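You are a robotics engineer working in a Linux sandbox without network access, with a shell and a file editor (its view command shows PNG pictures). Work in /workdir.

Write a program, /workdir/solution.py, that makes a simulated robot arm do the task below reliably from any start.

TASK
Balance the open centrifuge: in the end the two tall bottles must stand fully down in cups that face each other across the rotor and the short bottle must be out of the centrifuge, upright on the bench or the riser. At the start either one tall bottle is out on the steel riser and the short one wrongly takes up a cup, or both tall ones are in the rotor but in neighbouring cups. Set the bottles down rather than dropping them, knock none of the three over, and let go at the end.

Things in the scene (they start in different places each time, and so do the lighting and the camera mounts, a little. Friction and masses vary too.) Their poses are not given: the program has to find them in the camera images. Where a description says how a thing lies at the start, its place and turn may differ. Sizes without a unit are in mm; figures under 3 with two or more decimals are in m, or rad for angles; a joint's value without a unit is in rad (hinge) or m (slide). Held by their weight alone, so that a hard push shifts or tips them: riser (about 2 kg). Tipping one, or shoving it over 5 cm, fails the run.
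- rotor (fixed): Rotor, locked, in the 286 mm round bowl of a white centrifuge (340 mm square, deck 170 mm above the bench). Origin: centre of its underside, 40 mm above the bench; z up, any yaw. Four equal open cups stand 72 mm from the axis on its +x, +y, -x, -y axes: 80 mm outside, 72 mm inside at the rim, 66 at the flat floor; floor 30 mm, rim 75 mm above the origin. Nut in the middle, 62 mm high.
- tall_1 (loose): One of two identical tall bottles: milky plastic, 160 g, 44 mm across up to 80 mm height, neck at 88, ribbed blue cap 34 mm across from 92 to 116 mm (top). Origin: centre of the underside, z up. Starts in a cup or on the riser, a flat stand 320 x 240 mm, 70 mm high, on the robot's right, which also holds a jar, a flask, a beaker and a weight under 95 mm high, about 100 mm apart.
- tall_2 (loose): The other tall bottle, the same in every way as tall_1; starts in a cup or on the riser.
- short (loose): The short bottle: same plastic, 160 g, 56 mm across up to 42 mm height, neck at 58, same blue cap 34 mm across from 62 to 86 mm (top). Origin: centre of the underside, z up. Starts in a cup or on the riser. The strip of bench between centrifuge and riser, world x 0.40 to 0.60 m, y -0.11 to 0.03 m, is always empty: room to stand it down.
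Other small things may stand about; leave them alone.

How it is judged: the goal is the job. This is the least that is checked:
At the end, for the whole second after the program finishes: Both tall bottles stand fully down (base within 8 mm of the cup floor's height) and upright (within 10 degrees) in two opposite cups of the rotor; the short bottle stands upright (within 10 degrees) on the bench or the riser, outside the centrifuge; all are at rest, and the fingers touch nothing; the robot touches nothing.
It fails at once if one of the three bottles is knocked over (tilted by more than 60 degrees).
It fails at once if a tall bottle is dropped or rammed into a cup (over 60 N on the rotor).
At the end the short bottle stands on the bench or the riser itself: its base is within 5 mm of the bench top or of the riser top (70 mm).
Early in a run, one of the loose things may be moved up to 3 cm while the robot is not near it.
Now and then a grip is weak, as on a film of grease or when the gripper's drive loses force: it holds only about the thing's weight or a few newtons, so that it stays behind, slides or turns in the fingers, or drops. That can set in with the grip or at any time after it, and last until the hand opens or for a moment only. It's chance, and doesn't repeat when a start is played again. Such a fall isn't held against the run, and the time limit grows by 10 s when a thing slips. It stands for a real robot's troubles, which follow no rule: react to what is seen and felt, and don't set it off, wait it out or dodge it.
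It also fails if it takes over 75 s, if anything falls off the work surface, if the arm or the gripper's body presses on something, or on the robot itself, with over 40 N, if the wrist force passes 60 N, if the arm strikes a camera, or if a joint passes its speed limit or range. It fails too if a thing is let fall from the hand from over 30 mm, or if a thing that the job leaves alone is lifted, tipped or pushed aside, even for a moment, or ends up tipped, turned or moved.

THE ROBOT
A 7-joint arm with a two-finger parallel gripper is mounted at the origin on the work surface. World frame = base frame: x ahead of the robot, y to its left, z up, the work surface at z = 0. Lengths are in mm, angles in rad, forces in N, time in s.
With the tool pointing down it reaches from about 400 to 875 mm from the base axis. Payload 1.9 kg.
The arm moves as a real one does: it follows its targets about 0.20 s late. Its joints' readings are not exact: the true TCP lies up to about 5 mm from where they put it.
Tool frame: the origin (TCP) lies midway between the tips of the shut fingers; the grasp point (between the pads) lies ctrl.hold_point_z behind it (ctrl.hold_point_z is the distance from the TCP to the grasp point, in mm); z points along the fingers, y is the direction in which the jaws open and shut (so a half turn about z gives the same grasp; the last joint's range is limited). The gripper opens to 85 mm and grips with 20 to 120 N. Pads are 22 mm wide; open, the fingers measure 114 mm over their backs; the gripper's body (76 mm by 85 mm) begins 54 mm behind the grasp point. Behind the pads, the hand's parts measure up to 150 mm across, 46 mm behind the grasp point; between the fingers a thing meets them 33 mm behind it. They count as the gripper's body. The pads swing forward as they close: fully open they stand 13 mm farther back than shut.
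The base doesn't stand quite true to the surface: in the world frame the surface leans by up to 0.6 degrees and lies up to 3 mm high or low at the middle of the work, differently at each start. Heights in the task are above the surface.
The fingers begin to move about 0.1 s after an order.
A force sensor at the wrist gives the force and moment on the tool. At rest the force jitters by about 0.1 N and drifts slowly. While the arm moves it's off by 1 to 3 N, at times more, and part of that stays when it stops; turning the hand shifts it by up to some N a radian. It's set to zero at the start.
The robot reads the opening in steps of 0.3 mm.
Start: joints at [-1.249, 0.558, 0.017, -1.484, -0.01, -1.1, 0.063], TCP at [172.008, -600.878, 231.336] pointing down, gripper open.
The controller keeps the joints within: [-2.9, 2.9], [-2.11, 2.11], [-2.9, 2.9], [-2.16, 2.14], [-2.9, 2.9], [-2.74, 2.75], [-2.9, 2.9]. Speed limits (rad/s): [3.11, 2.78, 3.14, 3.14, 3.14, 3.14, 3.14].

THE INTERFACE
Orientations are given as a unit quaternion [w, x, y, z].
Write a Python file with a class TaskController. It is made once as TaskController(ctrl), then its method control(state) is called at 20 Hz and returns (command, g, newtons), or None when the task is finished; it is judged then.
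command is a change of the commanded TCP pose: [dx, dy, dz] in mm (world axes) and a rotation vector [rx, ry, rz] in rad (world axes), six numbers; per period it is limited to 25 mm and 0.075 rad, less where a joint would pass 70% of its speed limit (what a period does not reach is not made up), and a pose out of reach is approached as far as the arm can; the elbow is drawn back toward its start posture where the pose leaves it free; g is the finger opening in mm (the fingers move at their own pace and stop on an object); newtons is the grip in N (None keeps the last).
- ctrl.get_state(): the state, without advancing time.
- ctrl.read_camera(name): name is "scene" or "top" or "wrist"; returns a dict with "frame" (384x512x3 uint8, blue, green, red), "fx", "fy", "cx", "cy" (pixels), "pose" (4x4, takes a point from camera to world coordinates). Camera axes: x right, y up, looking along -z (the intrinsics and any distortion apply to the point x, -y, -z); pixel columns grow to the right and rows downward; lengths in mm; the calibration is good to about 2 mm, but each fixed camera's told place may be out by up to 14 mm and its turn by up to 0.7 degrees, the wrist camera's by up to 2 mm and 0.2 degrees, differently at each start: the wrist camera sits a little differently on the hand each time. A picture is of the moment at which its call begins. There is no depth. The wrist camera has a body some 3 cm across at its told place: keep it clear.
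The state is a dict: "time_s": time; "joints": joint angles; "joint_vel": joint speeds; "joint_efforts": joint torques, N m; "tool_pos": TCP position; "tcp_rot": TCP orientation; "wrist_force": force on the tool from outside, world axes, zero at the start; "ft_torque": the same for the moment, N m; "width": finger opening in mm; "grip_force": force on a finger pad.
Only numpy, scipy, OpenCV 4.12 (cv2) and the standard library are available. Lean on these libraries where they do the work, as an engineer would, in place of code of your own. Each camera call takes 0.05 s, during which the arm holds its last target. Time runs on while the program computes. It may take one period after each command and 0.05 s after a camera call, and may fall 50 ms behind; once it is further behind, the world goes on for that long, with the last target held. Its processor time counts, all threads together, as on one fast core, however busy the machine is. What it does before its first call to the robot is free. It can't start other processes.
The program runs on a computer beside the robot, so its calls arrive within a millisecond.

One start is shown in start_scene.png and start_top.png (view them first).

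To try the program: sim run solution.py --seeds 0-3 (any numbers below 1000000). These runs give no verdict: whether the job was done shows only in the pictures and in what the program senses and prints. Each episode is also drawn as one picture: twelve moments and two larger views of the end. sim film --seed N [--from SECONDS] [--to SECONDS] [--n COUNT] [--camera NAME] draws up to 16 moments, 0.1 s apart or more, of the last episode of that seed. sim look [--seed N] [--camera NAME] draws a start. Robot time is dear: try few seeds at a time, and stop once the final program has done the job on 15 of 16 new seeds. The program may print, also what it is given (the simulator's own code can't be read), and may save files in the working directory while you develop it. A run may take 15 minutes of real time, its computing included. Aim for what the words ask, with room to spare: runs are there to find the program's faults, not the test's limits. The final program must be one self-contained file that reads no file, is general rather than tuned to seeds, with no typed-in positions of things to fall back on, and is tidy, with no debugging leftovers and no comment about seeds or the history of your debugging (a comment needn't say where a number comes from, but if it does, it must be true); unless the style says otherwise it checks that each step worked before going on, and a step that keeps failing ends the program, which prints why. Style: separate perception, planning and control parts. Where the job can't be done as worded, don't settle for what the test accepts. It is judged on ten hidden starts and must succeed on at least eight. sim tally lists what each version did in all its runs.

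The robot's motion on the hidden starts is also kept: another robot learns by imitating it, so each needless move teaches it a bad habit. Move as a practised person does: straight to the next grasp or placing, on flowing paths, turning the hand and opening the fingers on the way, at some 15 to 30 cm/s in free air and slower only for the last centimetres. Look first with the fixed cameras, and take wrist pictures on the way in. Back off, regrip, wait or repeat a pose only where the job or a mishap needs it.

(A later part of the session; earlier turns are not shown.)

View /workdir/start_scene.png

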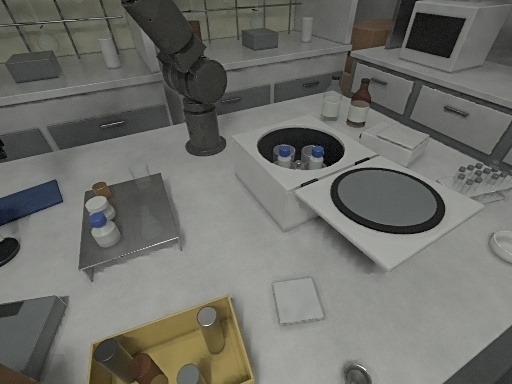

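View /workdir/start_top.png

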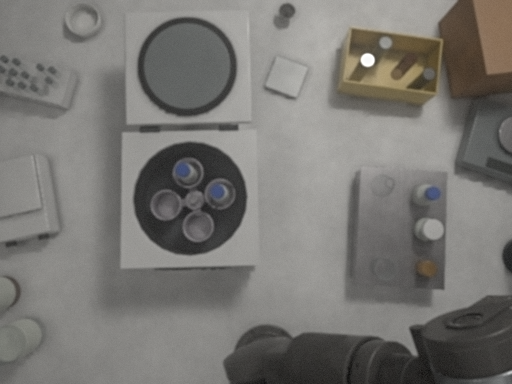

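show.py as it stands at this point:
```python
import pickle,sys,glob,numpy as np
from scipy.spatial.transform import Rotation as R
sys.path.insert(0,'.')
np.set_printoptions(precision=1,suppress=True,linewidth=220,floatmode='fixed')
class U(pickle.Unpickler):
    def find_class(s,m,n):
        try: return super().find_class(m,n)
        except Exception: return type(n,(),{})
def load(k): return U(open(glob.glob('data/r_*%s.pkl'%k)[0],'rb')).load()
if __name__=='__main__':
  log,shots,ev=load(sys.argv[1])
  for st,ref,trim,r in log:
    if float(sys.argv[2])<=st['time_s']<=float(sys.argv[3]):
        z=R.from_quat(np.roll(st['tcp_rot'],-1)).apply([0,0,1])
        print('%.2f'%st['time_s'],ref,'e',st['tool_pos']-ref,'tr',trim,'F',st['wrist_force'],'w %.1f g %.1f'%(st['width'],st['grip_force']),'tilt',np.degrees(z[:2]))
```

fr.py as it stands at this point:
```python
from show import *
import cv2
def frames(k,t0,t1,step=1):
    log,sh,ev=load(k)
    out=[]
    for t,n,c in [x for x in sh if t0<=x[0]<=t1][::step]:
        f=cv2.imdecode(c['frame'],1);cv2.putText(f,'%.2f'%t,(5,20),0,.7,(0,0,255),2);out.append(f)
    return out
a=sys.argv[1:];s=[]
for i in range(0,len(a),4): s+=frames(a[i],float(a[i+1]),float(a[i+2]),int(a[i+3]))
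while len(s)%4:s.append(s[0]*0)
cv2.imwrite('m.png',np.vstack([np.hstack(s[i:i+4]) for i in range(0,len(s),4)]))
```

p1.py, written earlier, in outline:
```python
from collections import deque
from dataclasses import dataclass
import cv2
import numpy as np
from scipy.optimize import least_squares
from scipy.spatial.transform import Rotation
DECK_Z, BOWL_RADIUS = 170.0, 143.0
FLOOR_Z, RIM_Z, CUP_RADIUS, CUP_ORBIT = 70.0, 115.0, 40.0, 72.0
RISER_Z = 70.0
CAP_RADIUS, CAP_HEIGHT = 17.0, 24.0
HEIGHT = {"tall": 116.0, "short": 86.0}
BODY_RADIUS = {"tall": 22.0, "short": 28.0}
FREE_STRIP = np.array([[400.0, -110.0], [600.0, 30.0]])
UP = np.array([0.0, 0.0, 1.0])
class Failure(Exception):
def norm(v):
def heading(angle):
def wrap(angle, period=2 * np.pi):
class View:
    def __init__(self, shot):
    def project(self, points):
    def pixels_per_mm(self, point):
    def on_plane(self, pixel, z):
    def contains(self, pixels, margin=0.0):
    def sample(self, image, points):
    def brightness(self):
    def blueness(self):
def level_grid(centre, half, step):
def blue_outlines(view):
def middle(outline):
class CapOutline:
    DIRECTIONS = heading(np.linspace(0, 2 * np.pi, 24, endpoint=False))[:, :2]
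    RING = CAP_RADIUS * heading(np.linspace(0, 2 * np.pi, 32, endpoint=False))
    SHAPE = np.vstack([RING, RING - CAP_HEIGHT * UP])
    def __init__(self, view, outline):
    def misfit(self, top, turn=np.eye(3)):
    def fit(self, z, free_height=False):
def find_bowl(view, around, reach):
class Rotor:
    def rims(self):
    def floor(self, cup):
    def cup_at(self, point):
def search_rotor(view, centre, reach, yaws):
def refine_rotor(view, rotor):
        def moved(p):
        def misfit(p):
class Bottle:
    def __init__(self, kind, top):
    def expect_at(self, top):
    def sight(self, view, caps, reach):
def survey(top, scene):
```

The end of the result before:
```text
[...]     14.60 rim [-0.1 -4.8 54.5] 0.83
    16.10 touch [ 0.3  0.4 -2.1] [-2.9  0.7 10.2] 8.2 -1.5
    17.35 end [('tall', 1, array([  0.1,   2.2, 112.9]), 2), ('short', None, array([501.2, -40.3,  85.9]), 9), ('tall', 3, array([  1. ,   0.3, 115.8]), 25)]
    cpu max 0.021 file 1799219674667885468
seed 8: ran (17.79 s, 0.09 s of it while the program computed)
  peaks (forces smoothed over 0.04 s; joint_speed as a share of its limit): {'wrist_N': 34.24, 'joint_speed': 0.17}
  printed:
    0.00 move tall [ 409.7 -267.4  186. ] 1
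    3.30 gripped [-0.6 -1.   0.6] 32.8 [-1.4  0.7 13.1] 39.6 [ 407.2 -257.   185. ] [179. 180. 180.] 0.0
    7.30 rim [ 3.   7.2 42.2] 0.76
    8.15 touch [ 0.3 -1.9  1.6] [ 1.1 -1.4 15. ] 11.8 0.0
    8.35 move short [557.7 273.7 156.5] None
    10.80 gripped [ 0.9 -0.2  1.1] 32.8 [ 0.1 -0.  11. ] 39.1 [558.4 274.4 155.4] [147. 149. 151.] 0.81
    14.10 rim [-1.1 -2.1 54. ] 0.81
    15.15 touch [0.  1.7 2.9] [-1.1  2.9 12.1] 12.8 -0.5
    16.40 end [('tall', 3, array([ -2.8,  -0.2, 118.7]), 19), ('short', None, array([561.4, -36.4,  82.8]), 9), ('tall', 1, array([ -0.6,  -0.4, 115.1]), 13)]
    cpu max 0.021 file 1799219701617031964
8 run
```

```bash
cd /workdir; python3 show.py 062805 6.2 7.8; echo; python3 show.py 062805 11.2 14.8; python3 fr.py 062805 13.4 15.2 2
```

View /workdir/m.png

```text
6.20 [510.5 177.0 300.6] e [  6.3 -72.4   4.3] tr [-0.0  0.6 -0.7] F [-1.3  1.3 -0.6] w 32.8 g 39.8 tilt [0.2 0.5]
6.30 [509.1 193.9 295.2] e [  3.4 -65.6   9.3] tr [-0.0  0.6 -0.7] F [-0.4  0.4 -1.5] w 32.8 g 39.8 tilt [0.1 0.4]
6.40 [508.2 205.8 286.1] e [  2.1 -53.6  18.3] tr [-0.0  0.6 -0.7] F [-0.9  1.3 -1.3] w 32.8 g 39.8 tilt [0.1 0.5]
6.50 [511.1 215.0 274.7] e [ -2.8 -41.2  28.0] tr [-0.0  0.6 -0.7] F [-0.3  1.2 -1.5] w 32.8 g 39.8 tilt [0.1 0.5]
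6.60 [511.8 219.6 258.7] e [ -6.6 -29.0  39.0] tr [-0.0  0.6 -0.7] F [-1.0 -0.7 -2.2] w 32.8 g 39.8 tilt [-0.2  0.3]
6.70 [512.3 220.1 241.3] e [ -5.5 -16.7  48.4] tr [-0.0  0.6 -0.7] F [-0.3  1.2 -2.0] w 32.8 g 39.8 tilt [0.0 0.2]
6.80 [512.4 220.2 223.4] e [-1.3 -6.5 54.9] tr [-0.0  0.6 -0.7] F [ 0.5  0.7 -0.6] w 32.8 g 39.8 tilt [0.2 0.2]
6.90 [512.4 220.2 208.2] e [ 2.8  1.7 56.0] tr [-0.0  0.6 -0.7] F [ 0.5 -0.5 -1.4] w 32.8 g 39.8 tilt [0.5 0.4]
7.00 [512.3 220.2 197.1] e [ 2.7  6.3 50.0] tr [-0.0  0.6 -0.7] F [-0.9  0.4 -1.5] w 32.8 g 39.8 tilt [0.3 0.5]
7.10 [512.3 220.2 188.9] e [ 2.8  7.4 41.3] tr [-0.0  0.6 -0.7] F [-0.6  0.8 -1.4] w 32.8 g 39.8 tilt [0.3 0.5]
7.20 [512.2 220.2 182.9] e [ 2.8  7.4 32.2] tr [-0.0  0.6 -0.7] F [ 0.5 -0.0 -2.4] w 32.8 g 39.8 tilt [0.3 0.4]
7.30 [512.2 220.2 178.5] e [ 2.3  5.9 24.1] tr [-0.1  0.4 -0.8] F [ 0.1  0.6 -0.5] w 32.8 g 39.8 tilt [0.2 0.3]
7.40 [512.2 220.3 175.3] e [ 1.4  3.4 17.5] tr [-0.2  0.1 -0.9] F [ 0.2  0.5 -1.1] w 32.8 g 39.8 tilt [0.1 0.1]
7.50 [512.1 220.3 174.1] e [ 0.9  1.9 11.7] tr [-0.3  0.0 -1.0] F [-0.1 -0.4 -2.2] w 32.8 g 39.8 tilt [0.1 0.0]
7.55 [512.1 220.3 173.0] e [ 0.7  1.4 10.0] tr [-0.3  0.0 -1.0] F [-0.4 -0.4 -1.9] w 32.8 g 39.8 tilt [0.1 0.0]
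7.60 [512.1 220.3 172.1] e [0.6 0.9 8.5] tr [-0.3  0.0 -1.0] F [-0.4 -0.2 -1.8] w 32.8 g 39.8 tilt [ 0.1 -0.0]
7.65 [512.1 220.3 171.3] e [0.5 0.5 7.1] tr [-0.3  0.0 -1.0] F [ 0.0  0.2 -1.8] w 32.8 g 39.8 tilt [ 0.1 -0.1]
7.70 [512.1 220.3 170.6] e [ 0.5 -0.0  5.9] tr [-0.3  0.0 -1.0] F [ 0.1  0.5 -1.2] w 32.8 g 39.8 tilt [ 0.1 -0.1]
7.75 [512.1 220.3 170.0] e [ 0.6 -0.4  5.0] tr [-0.3  0.0 -1.0] F [ 0.1  0.0 -1.6] w 32.8 g 39.8 tilt [ 0.1 -0.2]
7.80 [512.1 220.4 169.5] e [ 0.7 -0.8  4.3] tr [-0.3  0.0 -1.0] F [-0.2  0.0 -1.5] w 32.8 g 39.8 tilt [ 0.1 -0.2]

11.20 [509.9 327.4 139.4] e [ 1.0 -0.9 -2.3] tr [-0.3  0.2 -1.3] F [ 1.4  0.8 13.0] w 32.8 g 39.6 tilt [ 0.2 -0.2]
11.30 [509.9 327.4 146.2] e [ 0.9 -1.0 -9.1] tr [-0.4  0.3 -1.4] F [ 2.5  1.6 11.9] w 32.8 g 39.5 tilt [ 0.3 -0.2]
11.40 [509.9 327.4 148.3] e [  0.3  -1.1 -11.3] tr [-0.4  0.4 -1.4] F [-0.5 -0.5  0.5] w 32.5 g 40.2 tilt [ 0.3 -0.2]
11.50 [509.9 327.4 148.3] e [ -1.7  -1.7 -11.5] tr [-0.2  0.6 -1.0] F [-0.4 -0.1  0.1] w 33.4 g 11.9 tilt [-0.0 -0.3]
11.60 [509.9 327.4 148.3] e [ -4.2  -2.8 -10.4] tr [ 0.2  0.9 -0.4] F [ 0.1  0.5 -1.3] w 33.4 g 10.9 tilt [-0.4 -0.5]
11.70 [509.9 327.4 148.3] e [-2.9 -1.8 -6.1] tr [0.5 1.0 0.1] F [ 0.4  0.0 -1.4] w 30.1 g 118.8 tilt [-0.3 -0.4]
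11.80 [509.9 327.3 147.5] e [-1.4 -0.7 -1.8] tr [0.5 1.0 0.2] F [ 0.0 -0.0 -1.2] w 30.1 g 118.9 tilt [-0.1 -0.2]
11.85 [510.0 327.3 146.3] e [-1.0 -0.3  0.5] tr [0.5 1.0 0.2] F [ 0.2  0.0 -1.3] w 30.1 g 118.9 tilt [-0.1 -0.2]
11.90 [510.0 327.2 145.2] e [-0.7  0.0  2.3] tr [0.5 1.0 0.2] F [-0.7 -0.0 -1.4] w 30.1 g 118.9 tilt [-0.0 -0.1]
11.95 [510.1 327.1 144.3] e [-0.4  0.4  3.6] tr [0.5 1.0 0.2] F [-0.4 -0.4 -1.9] w 30.1 g 118.9 tilt [ 0.0 -0.1]
12.00 [510.1 327.1 143.5] e [-0.2  0.5  4.7] tr [0.5 1.0 0.2] F [-0.8 -0.5 -1.7] w 30.1 g 118.9 tilt [ 0.0 -0.1]
12.05 [510.2 327.1 142.8] e [-0.1  0.4  5.5] tr [0.5 1.0 0.2] F [-0.6 -0.0 -1.7] w 30.1 g 118.9 tilt [ 0.1 -0.1]
12.10 [510.2 327.0 142.2] e [-0.2  0.3  6.3] tr [0.5 1.0 0.2] F [-0.6  0.1 -1.7] w 30.1 g 118.9 tilt [ 0.1 -0.1]
12.15 [510.3 327.0 141.7] e [-0.2  0.2  7.0] tr [0.5 1.0 0.2] F [-0.4  0.0 -1.6] w 30.1 g 118.9 tilt [ 0.1 -0.1]
12.20 [510.3 327.0 141.1] e [-0.3  0.2  7.2] tr [0.5 1.0 0.2] F [-0.7 -0.1 -1.4] w 30.1 g 118.9 tilt [ 0.1 -0.1]
12.25 [510.3 327.0 140.6] e [0.1 0.4 6.9] tr [0.5 1.0 0.2] F [-0.5 -1.0 -1.4] w 30.1 g 118.9 tilt [ 0.1 -0.1]
12.30 [510.3 326.9 140.1] e [0.1 0.4 6.3] tr [0.5 1.0 0.2] F [-0.3 -0.8 -1.0] w 30.1 g 118.9 tilt [ 0.1 -0.1]
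12.35 [510.4 326.9 139.6] e [0.1 0.4 5.5] tr [0.5 1.0 0.2] F [-0.3 -1.3 -0.8] w 30.1 g 118.9 tilt [ 0.1 -0.1]
12.40 [510.4 326.9 139.1] e [0.1 0.4 4.8] tr [0.5 1.0 0.2] F [-0.8 -0.8 -0.8] w 30.1 g 118.9 tilt [ 0.1 -0.1]
12.45 [510.4 326.8 138.6] e [0.1 0.3 4.2] tr [0.5 1.0 0.2] F [-0.6 -0.9 -1.2] w 30.1 g 118.9 tilt [ 0.0 -0.1]
12.50 [510.5 326.8 138.1] e [0.1 0.3 3.9] tr [0.5 1.0 0.2] F [-0.5 -1.0 -1.0] w 30.1 g 118.9 tilt [ 0.0 -0.1]
12.55 [510.5 326.8 137.7] e [0.2 0.4 3.7] tr [0.5 1.0 0.2] F [-0.5 -1.4 -0.8] w 30.1 g 119.0 tilt [ 0.0 -0.1]
12.60 [510.5 326.8 137.2] e [0.2 0.4 3.7] tr [0.5 1.0 0.2] F [-0.5 -1.9 -0.9] w 30.1 g 119.0 tilt [ 0.0 -0.1]
12.65 [510.5 326.7 136.7] e [0.2 0.4 3.6] tr [0.5 1.0 0.2] F [-0.8 -1.9 -0.8] w 30.1 g 119.1 tilt [ 0.0 -0.1]
12.70 [510.5 326.7 140.3] e [ 0.4  0.4 -0.5] tr [0.5 1.0 0.2] F [-0.4 -2.3  4.5] w 30.1 g 119.7 tilt [ 0.0 -0.1]
12.75 [510.5 326.7 140.3] e [ 0.7  0.3 -0.7] tr [0.5 1.0 0.2] F [-1.6 -2.6  9.4] w 30.1 g 120.3 tilt [ 0.1 -0.1]
12.80 [510.5 326.7 140.3] e [ 0.8  0.3 -0.6] tr [0.5 1.0 0.2] F [-2.6 -2.9  9.0] w 30.1 g 120.2 tilt [ 0.1 -0.1]
12.85 [510.5 326.7 140.3] e [ 0.6  0.5 -0.7] tr [0.5 1.0 0.2] F [-0.4  0.1  0.2] w 36.1 g 0.0 tilt [ 0.1 -0.1]
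12.90 [510.5 326.7 140.3] e [ 0.7  1.1 -0.5] tr [0.5 1.0 0.2] F [-0.5  0.3 -0.2] w 43.5 g 0.0 tilt [ 0.1 -0.0]
13.00 [511.2 327.3 137.1] e [0.5 1.0 3.3] tr [0.4 0.8 0.1] F [-0.4  0.1  0.2] w 57.2 g 0.0 tilt [0.1 0.0]
13.10 [511.1 327.4 135.9] e [0.7 0.8 4.8] tr [0.3 0.7 0.1] F [-0.2 -0.0 -0.1] w 58.1 g 0.0 tilt [0.2 0.0]
13.15 [511.1 327.4 135.9] e [0.7 0.8 4.9] tr [0.2 0.7 0.1] F [-0.1  0.2 -0.2] w 58.1 g 0.0 tilt [0.2 0.0]
13.20 [511.1 327.4 135.9] e [0.7 0.7 4.8] tr [0.2 0.6 0.0] F [-0.2  0.3  0.1] w 58.1 g 0.0 tilt [0.2 0.0]
13.25 [511.1 327.4 135.9] e [0.4 0.4 4.3] tr [ 0.1  0.6 -0.1] F [-0.3 -0.1 -0.3] w 58.1 g 0.0 tilt [ 0.1 -0.0]
13.30 [511.1 327.4 135.9] e [0.1 0.2 3.4] tr [ 0.1  0.5 -0.2] F [-0.3 -0.4 -0.4] w 52.1 g 0.0 tilt [ 0.1 -0.1]
13.35 [511.1 327.4 135.9] e [-0.2 -0.1  2.4] tr [ 0.1  0.5 -0.3] F [-0.5 -0.5 -0.2] w 44.7 g 0.0 tilt [-0.0 -0.1]
13.40 [511.1 327.4 135.9] e [-0.1 -0.0  1.7] tr [ 0.1  0.5 -0.3] F [-0.2  0.0 -0.4] w 37.2 g 0.0 tilt [-0.0 -0.1]
13.45 [511.1 327.4 139.2] e [ 0.1  0.1 -1.7] tr [ 0.1  0.5 -0.5] F [-2.4 -0.2 10.9] w 32.8 g 38.9 tilt [ 0.0 -0.1]
13.55 [511.1 327.4 146.0] e [ 0.2  0.1 -8.4] tr [ 0.1  0.5 -0.6] F [-1.0 -0.1  5.3] w 32.5 g 39.1 tilt [ 0.1 -0.1]
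13.65 [511.1 327.4 148.1] e [ -0.0   0.0 -10.6] tr [ 0.1  0.5 -0.7] F [ 0.1 -0.1  0.2] w 32.5 g 40.2 tilt [ 0.0 -0.1]
13.75 [511.1 327.4 148.1] e [ 0.5  0.5 -9.8] tr [ 0.1  0.5 -0.5] F [ 0.3 -0.1 -1.3] w 33.4 g 15.7 tilt [ 0.1 -0.1]
13.85 [511.1 327.4 148.1] e [ 0.0  0.2 -7.5] tr [ 0.1  0.4 -0.1] F [ 0.0 -0.2 -1.3] w 33.4 g 13.9 tilt [-0.1 -0.2]
13.95 [511.1 327.4 147.3] e [ 0.1  0.2 -3.0] tr [0.1 0.4 0.0] F [-0.7 -0.1 -1.1] w 33.4 g 11.7 tilt [-0.1 -0.1]
14.00 [511.1 327.4 146.2] e [ 0.2  0.2 -0.3] tr [0.1 0.4 0.0] F [-0.9  0.2 -1.4] w 33.4 g 10.8 tilt [ 0.0 -0.1]
14.05 [511.1 327.4 145.2] e [0.3 0.2 1.8] tr [0.1 0.4 0.0] F [-0.5 -0.2 -0.9] w 33.4 g 10.1 tilt [ 0.0 -0.1]
14.10 [511.1 327.4 144.3] e [0.3 0.3 3.3] tr [0.1 0.4 0.0] F [-0.7  0.0 -1.1] w 33.1 g 13.8 tilt [ 0.1 -0.1]
14.15 [511.2 327.4 143.6] e [0.2 0.2 4.0] tr [0.1 0.4 0.0] F [-0.0  0.5 -0.6] w 33.1 g 14.6 tilt [ 0.1 -0.1]
14.20 [511.2 327.4 143.0] e [0.2 0.1 4.7] tr [0.1 0.4 0.0] F [-0.3  0.3 -1.2] w 33.1 g 14.8 tilt [ 0.1 -0.1]
14.25 [511.2 327.4 142.4] e [0.0 0.1 5.3] tr [0.1 0.4 0.0] F [-0.3  0.1 -1.3] w 33.1 g 14.8 tilt [ 0.1 -0.1]
14.30 [511.2 327.4 141.9] e [-0.0 -0.0  5.9] tr [0.1 0.4 0.0] F [-0.3  0.3 -1.4] w 33.1 g 14.8 tilt [ 0.1 -0.1]
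14.35 [511.2 327.4 141.4] e [-0.1 -0.0  6.4] tr [0.1 0.4 0.0] F [-0.9 -0.3 -1.1] w 33.1 g 14.8 tilt [ 0.1 -0.1]
14.40 [511.2 327.4 140.9] e [0.4 0.3 6.9] tr [0.1 0.4 0.0] F [-1.2 -0.4  0.6] w 33.1 g 15.0 tilt [0.2 0.0]
14.45 [511.2 327.4 147.9] e [ 0.8  0.4 -0.5] tr [0.1 0.4 0.0] F [-1.5 -0.2  1.7] w 33.1 g 15.4 tilt [0.2 0.0]
14.50 [511.2 327.4 147.9] e [ 1.0  0.5 -1.2] tr [0.1 0.4 0.0] F [-1.0 -0.9  2.1] w 33.1 g 16.1 tilt [0.3 0.0]
14.55 [511.2 327.4 147.9] e [ 0.9  0.4 -2.1] tr [0.1 0.4 0.0] F [-1.1 -0.8  1.7] w 33.1 g 16.9 tilt [0.2 0.0]
14.60 [511.2 327.4 147.9] e [ 0.7  0.4 -2.4] tr [0.1 0.4 0.0] F [-0.6  0.1  0.1] w 39.0 g 0.0 tilt [0.2 0.0]
14.65 [511.2 327.4 147.9] e [ 0.5  0.5 -2.3] tr [0.1 0.4 0.0] F [-0.5  0.0  0.1] w 46.2 g 0.0 tilt [0.2 0.0]
14.75 [511.5 327.5 144.6] e [-0.6 -0.1  1.3] tr [0.1 0.4 0.1] F [-0.8 -0.2  0.2] w 57.8 g 0.0 tilt [ 0.0 -0.1]
```

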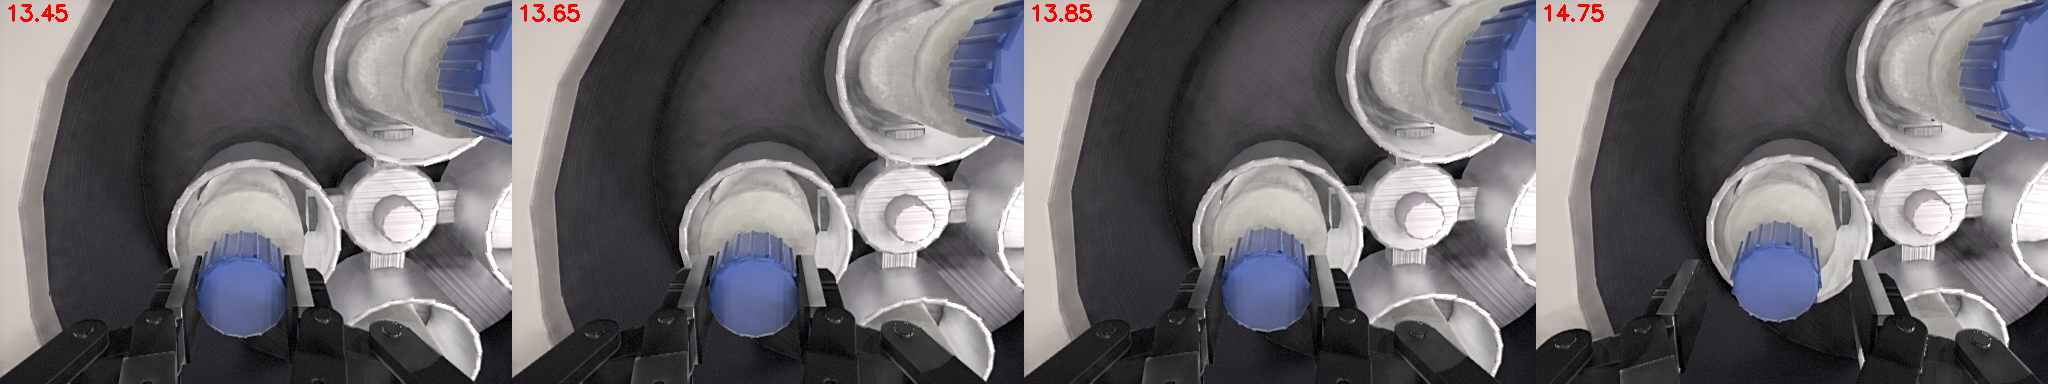

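View /workdir/pics/film_27_1.png

View /workdir/pics/film_27_4.png

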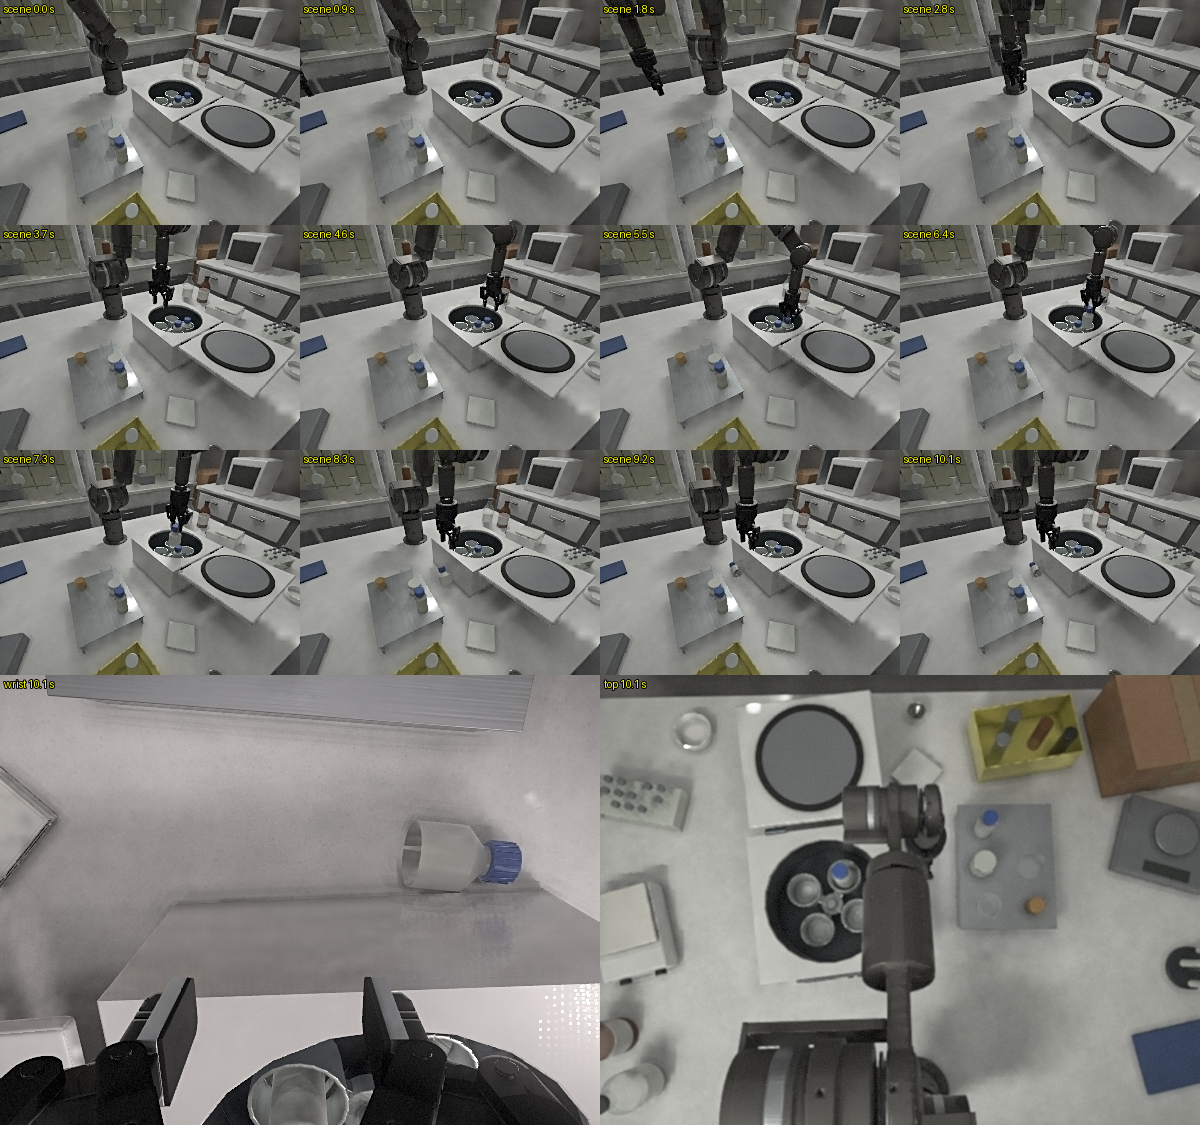

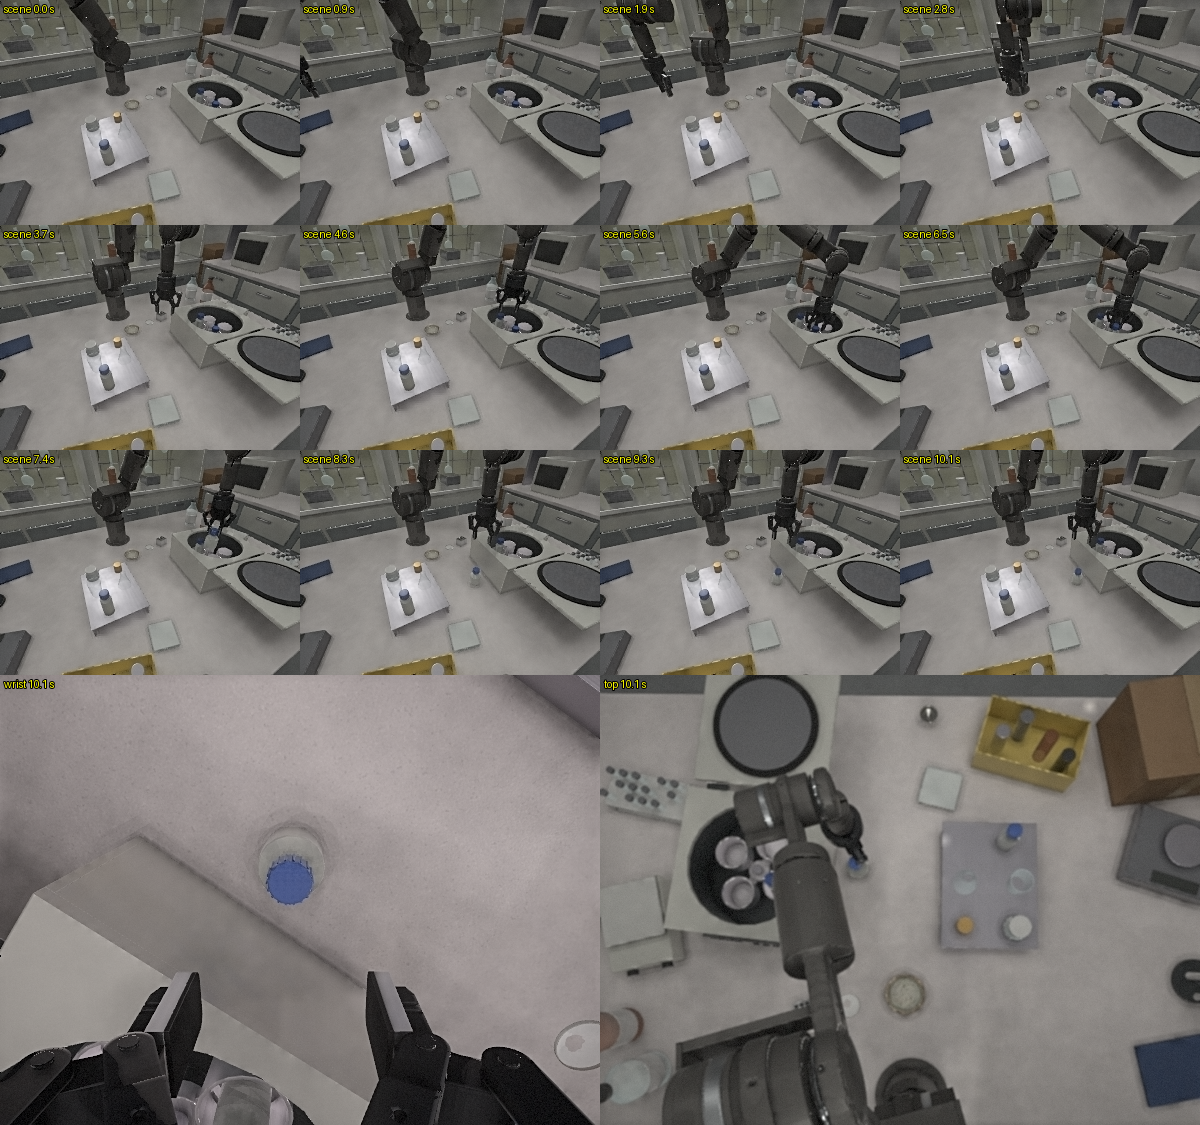

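```bash
cd /workdir; mkdir -p looks; for s in $(seq 100 179); do p=$(sim look --seed $s --camera top | awk '{print $2}'); mv $p looks/top_$s.png; done; cat > t3.py <<'E'
import glob
from p1 import *
rows=[]
for f in sorted(glob.glob('looks/top*')):
    v=View(dict(frame=cv2.imread(f),fx=1,fy=1,cx=0,cy=0,pose=np.eye(4)))
    e,s=v.blueness();o=[x for x in blue_outlines(v) if v.contains(x,2).all()]
    pk=[(round(float(s[int(m[1]),int(m[0])]),2),int(e[int(m[1]),int(m[0])]),int(cv2.contourArea(x))) for x in o for m in [middle(x)]]
    rows.append((len(o)==3,min(pk)[0],f,pk))
rows.sort()
for r in rows[:12]:print(r)
s=[cv2.imread(r[2]) for r in rows[:8]]
cv2.imwrite('m.png',np.vstack([np.hstack(s[i:i+4]) for i in range(0,len(s),4)]))
E
python3 t3.py
```

View /workdir/m.png

```text
(True, 0.19, 'looks/top_173.png', [(0.31, 40, 139), (0.34, 44, 129), (0.19, 28, 83)])
(True, 0.2, 'looks/top_102.png', [(0.35, 43, 160), (0.33, 40, 161), (0.2, 31, 106)])
(True, 0.2, 'looks/top_147.png', [(0.2, 32, 123), (0.33, 43, 147), (0.34, 43, 166)])
(True, 0.22, 'looks/top_151.png', [(0.29, 40, 133), (0.22, 33, 144), (0.33, 38, 147)])
(True, 0.23, 'looks/top_105.png', [(0.23, 37, 141), (0.28, 41, 175), (0.36, 45, 167)])
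(True, 0.23, 'looks/top_124.png', [(0.36, 42, 145), (0.23, 34, 134), (0.37, 43, 181)])
(True, 0.23, 'looks/top_143.png', [(0.3, 37, 165), (0.32, 39, 161), (0.23, 34, 123)])
(True, 0.23, 'looks/top_149.png', [(0.23, 35, 126), (0.35, 45, 136), (0.33, 42, 156)])
(True, 0.25, 'looks/top_132.png', [(0.35, 47, 155), (0.3, 47, 144), (0.25, 40, 153)])
(True, 0.25, 'looks/top_170.png', [(0.36, 48, 160), (0.36, 48, 162), (0.25, 41, 135)])
(True, 0.26, 'looks/top_156.png', [(0.34, 43, 153), (0.34, 43, 146), (0.26, 38, 135)])
(True, 0.26, 'looks/top_177.png', [(0.38, 50, 158), (0.33, 46, 142), (0.26, 35, 116)])
```

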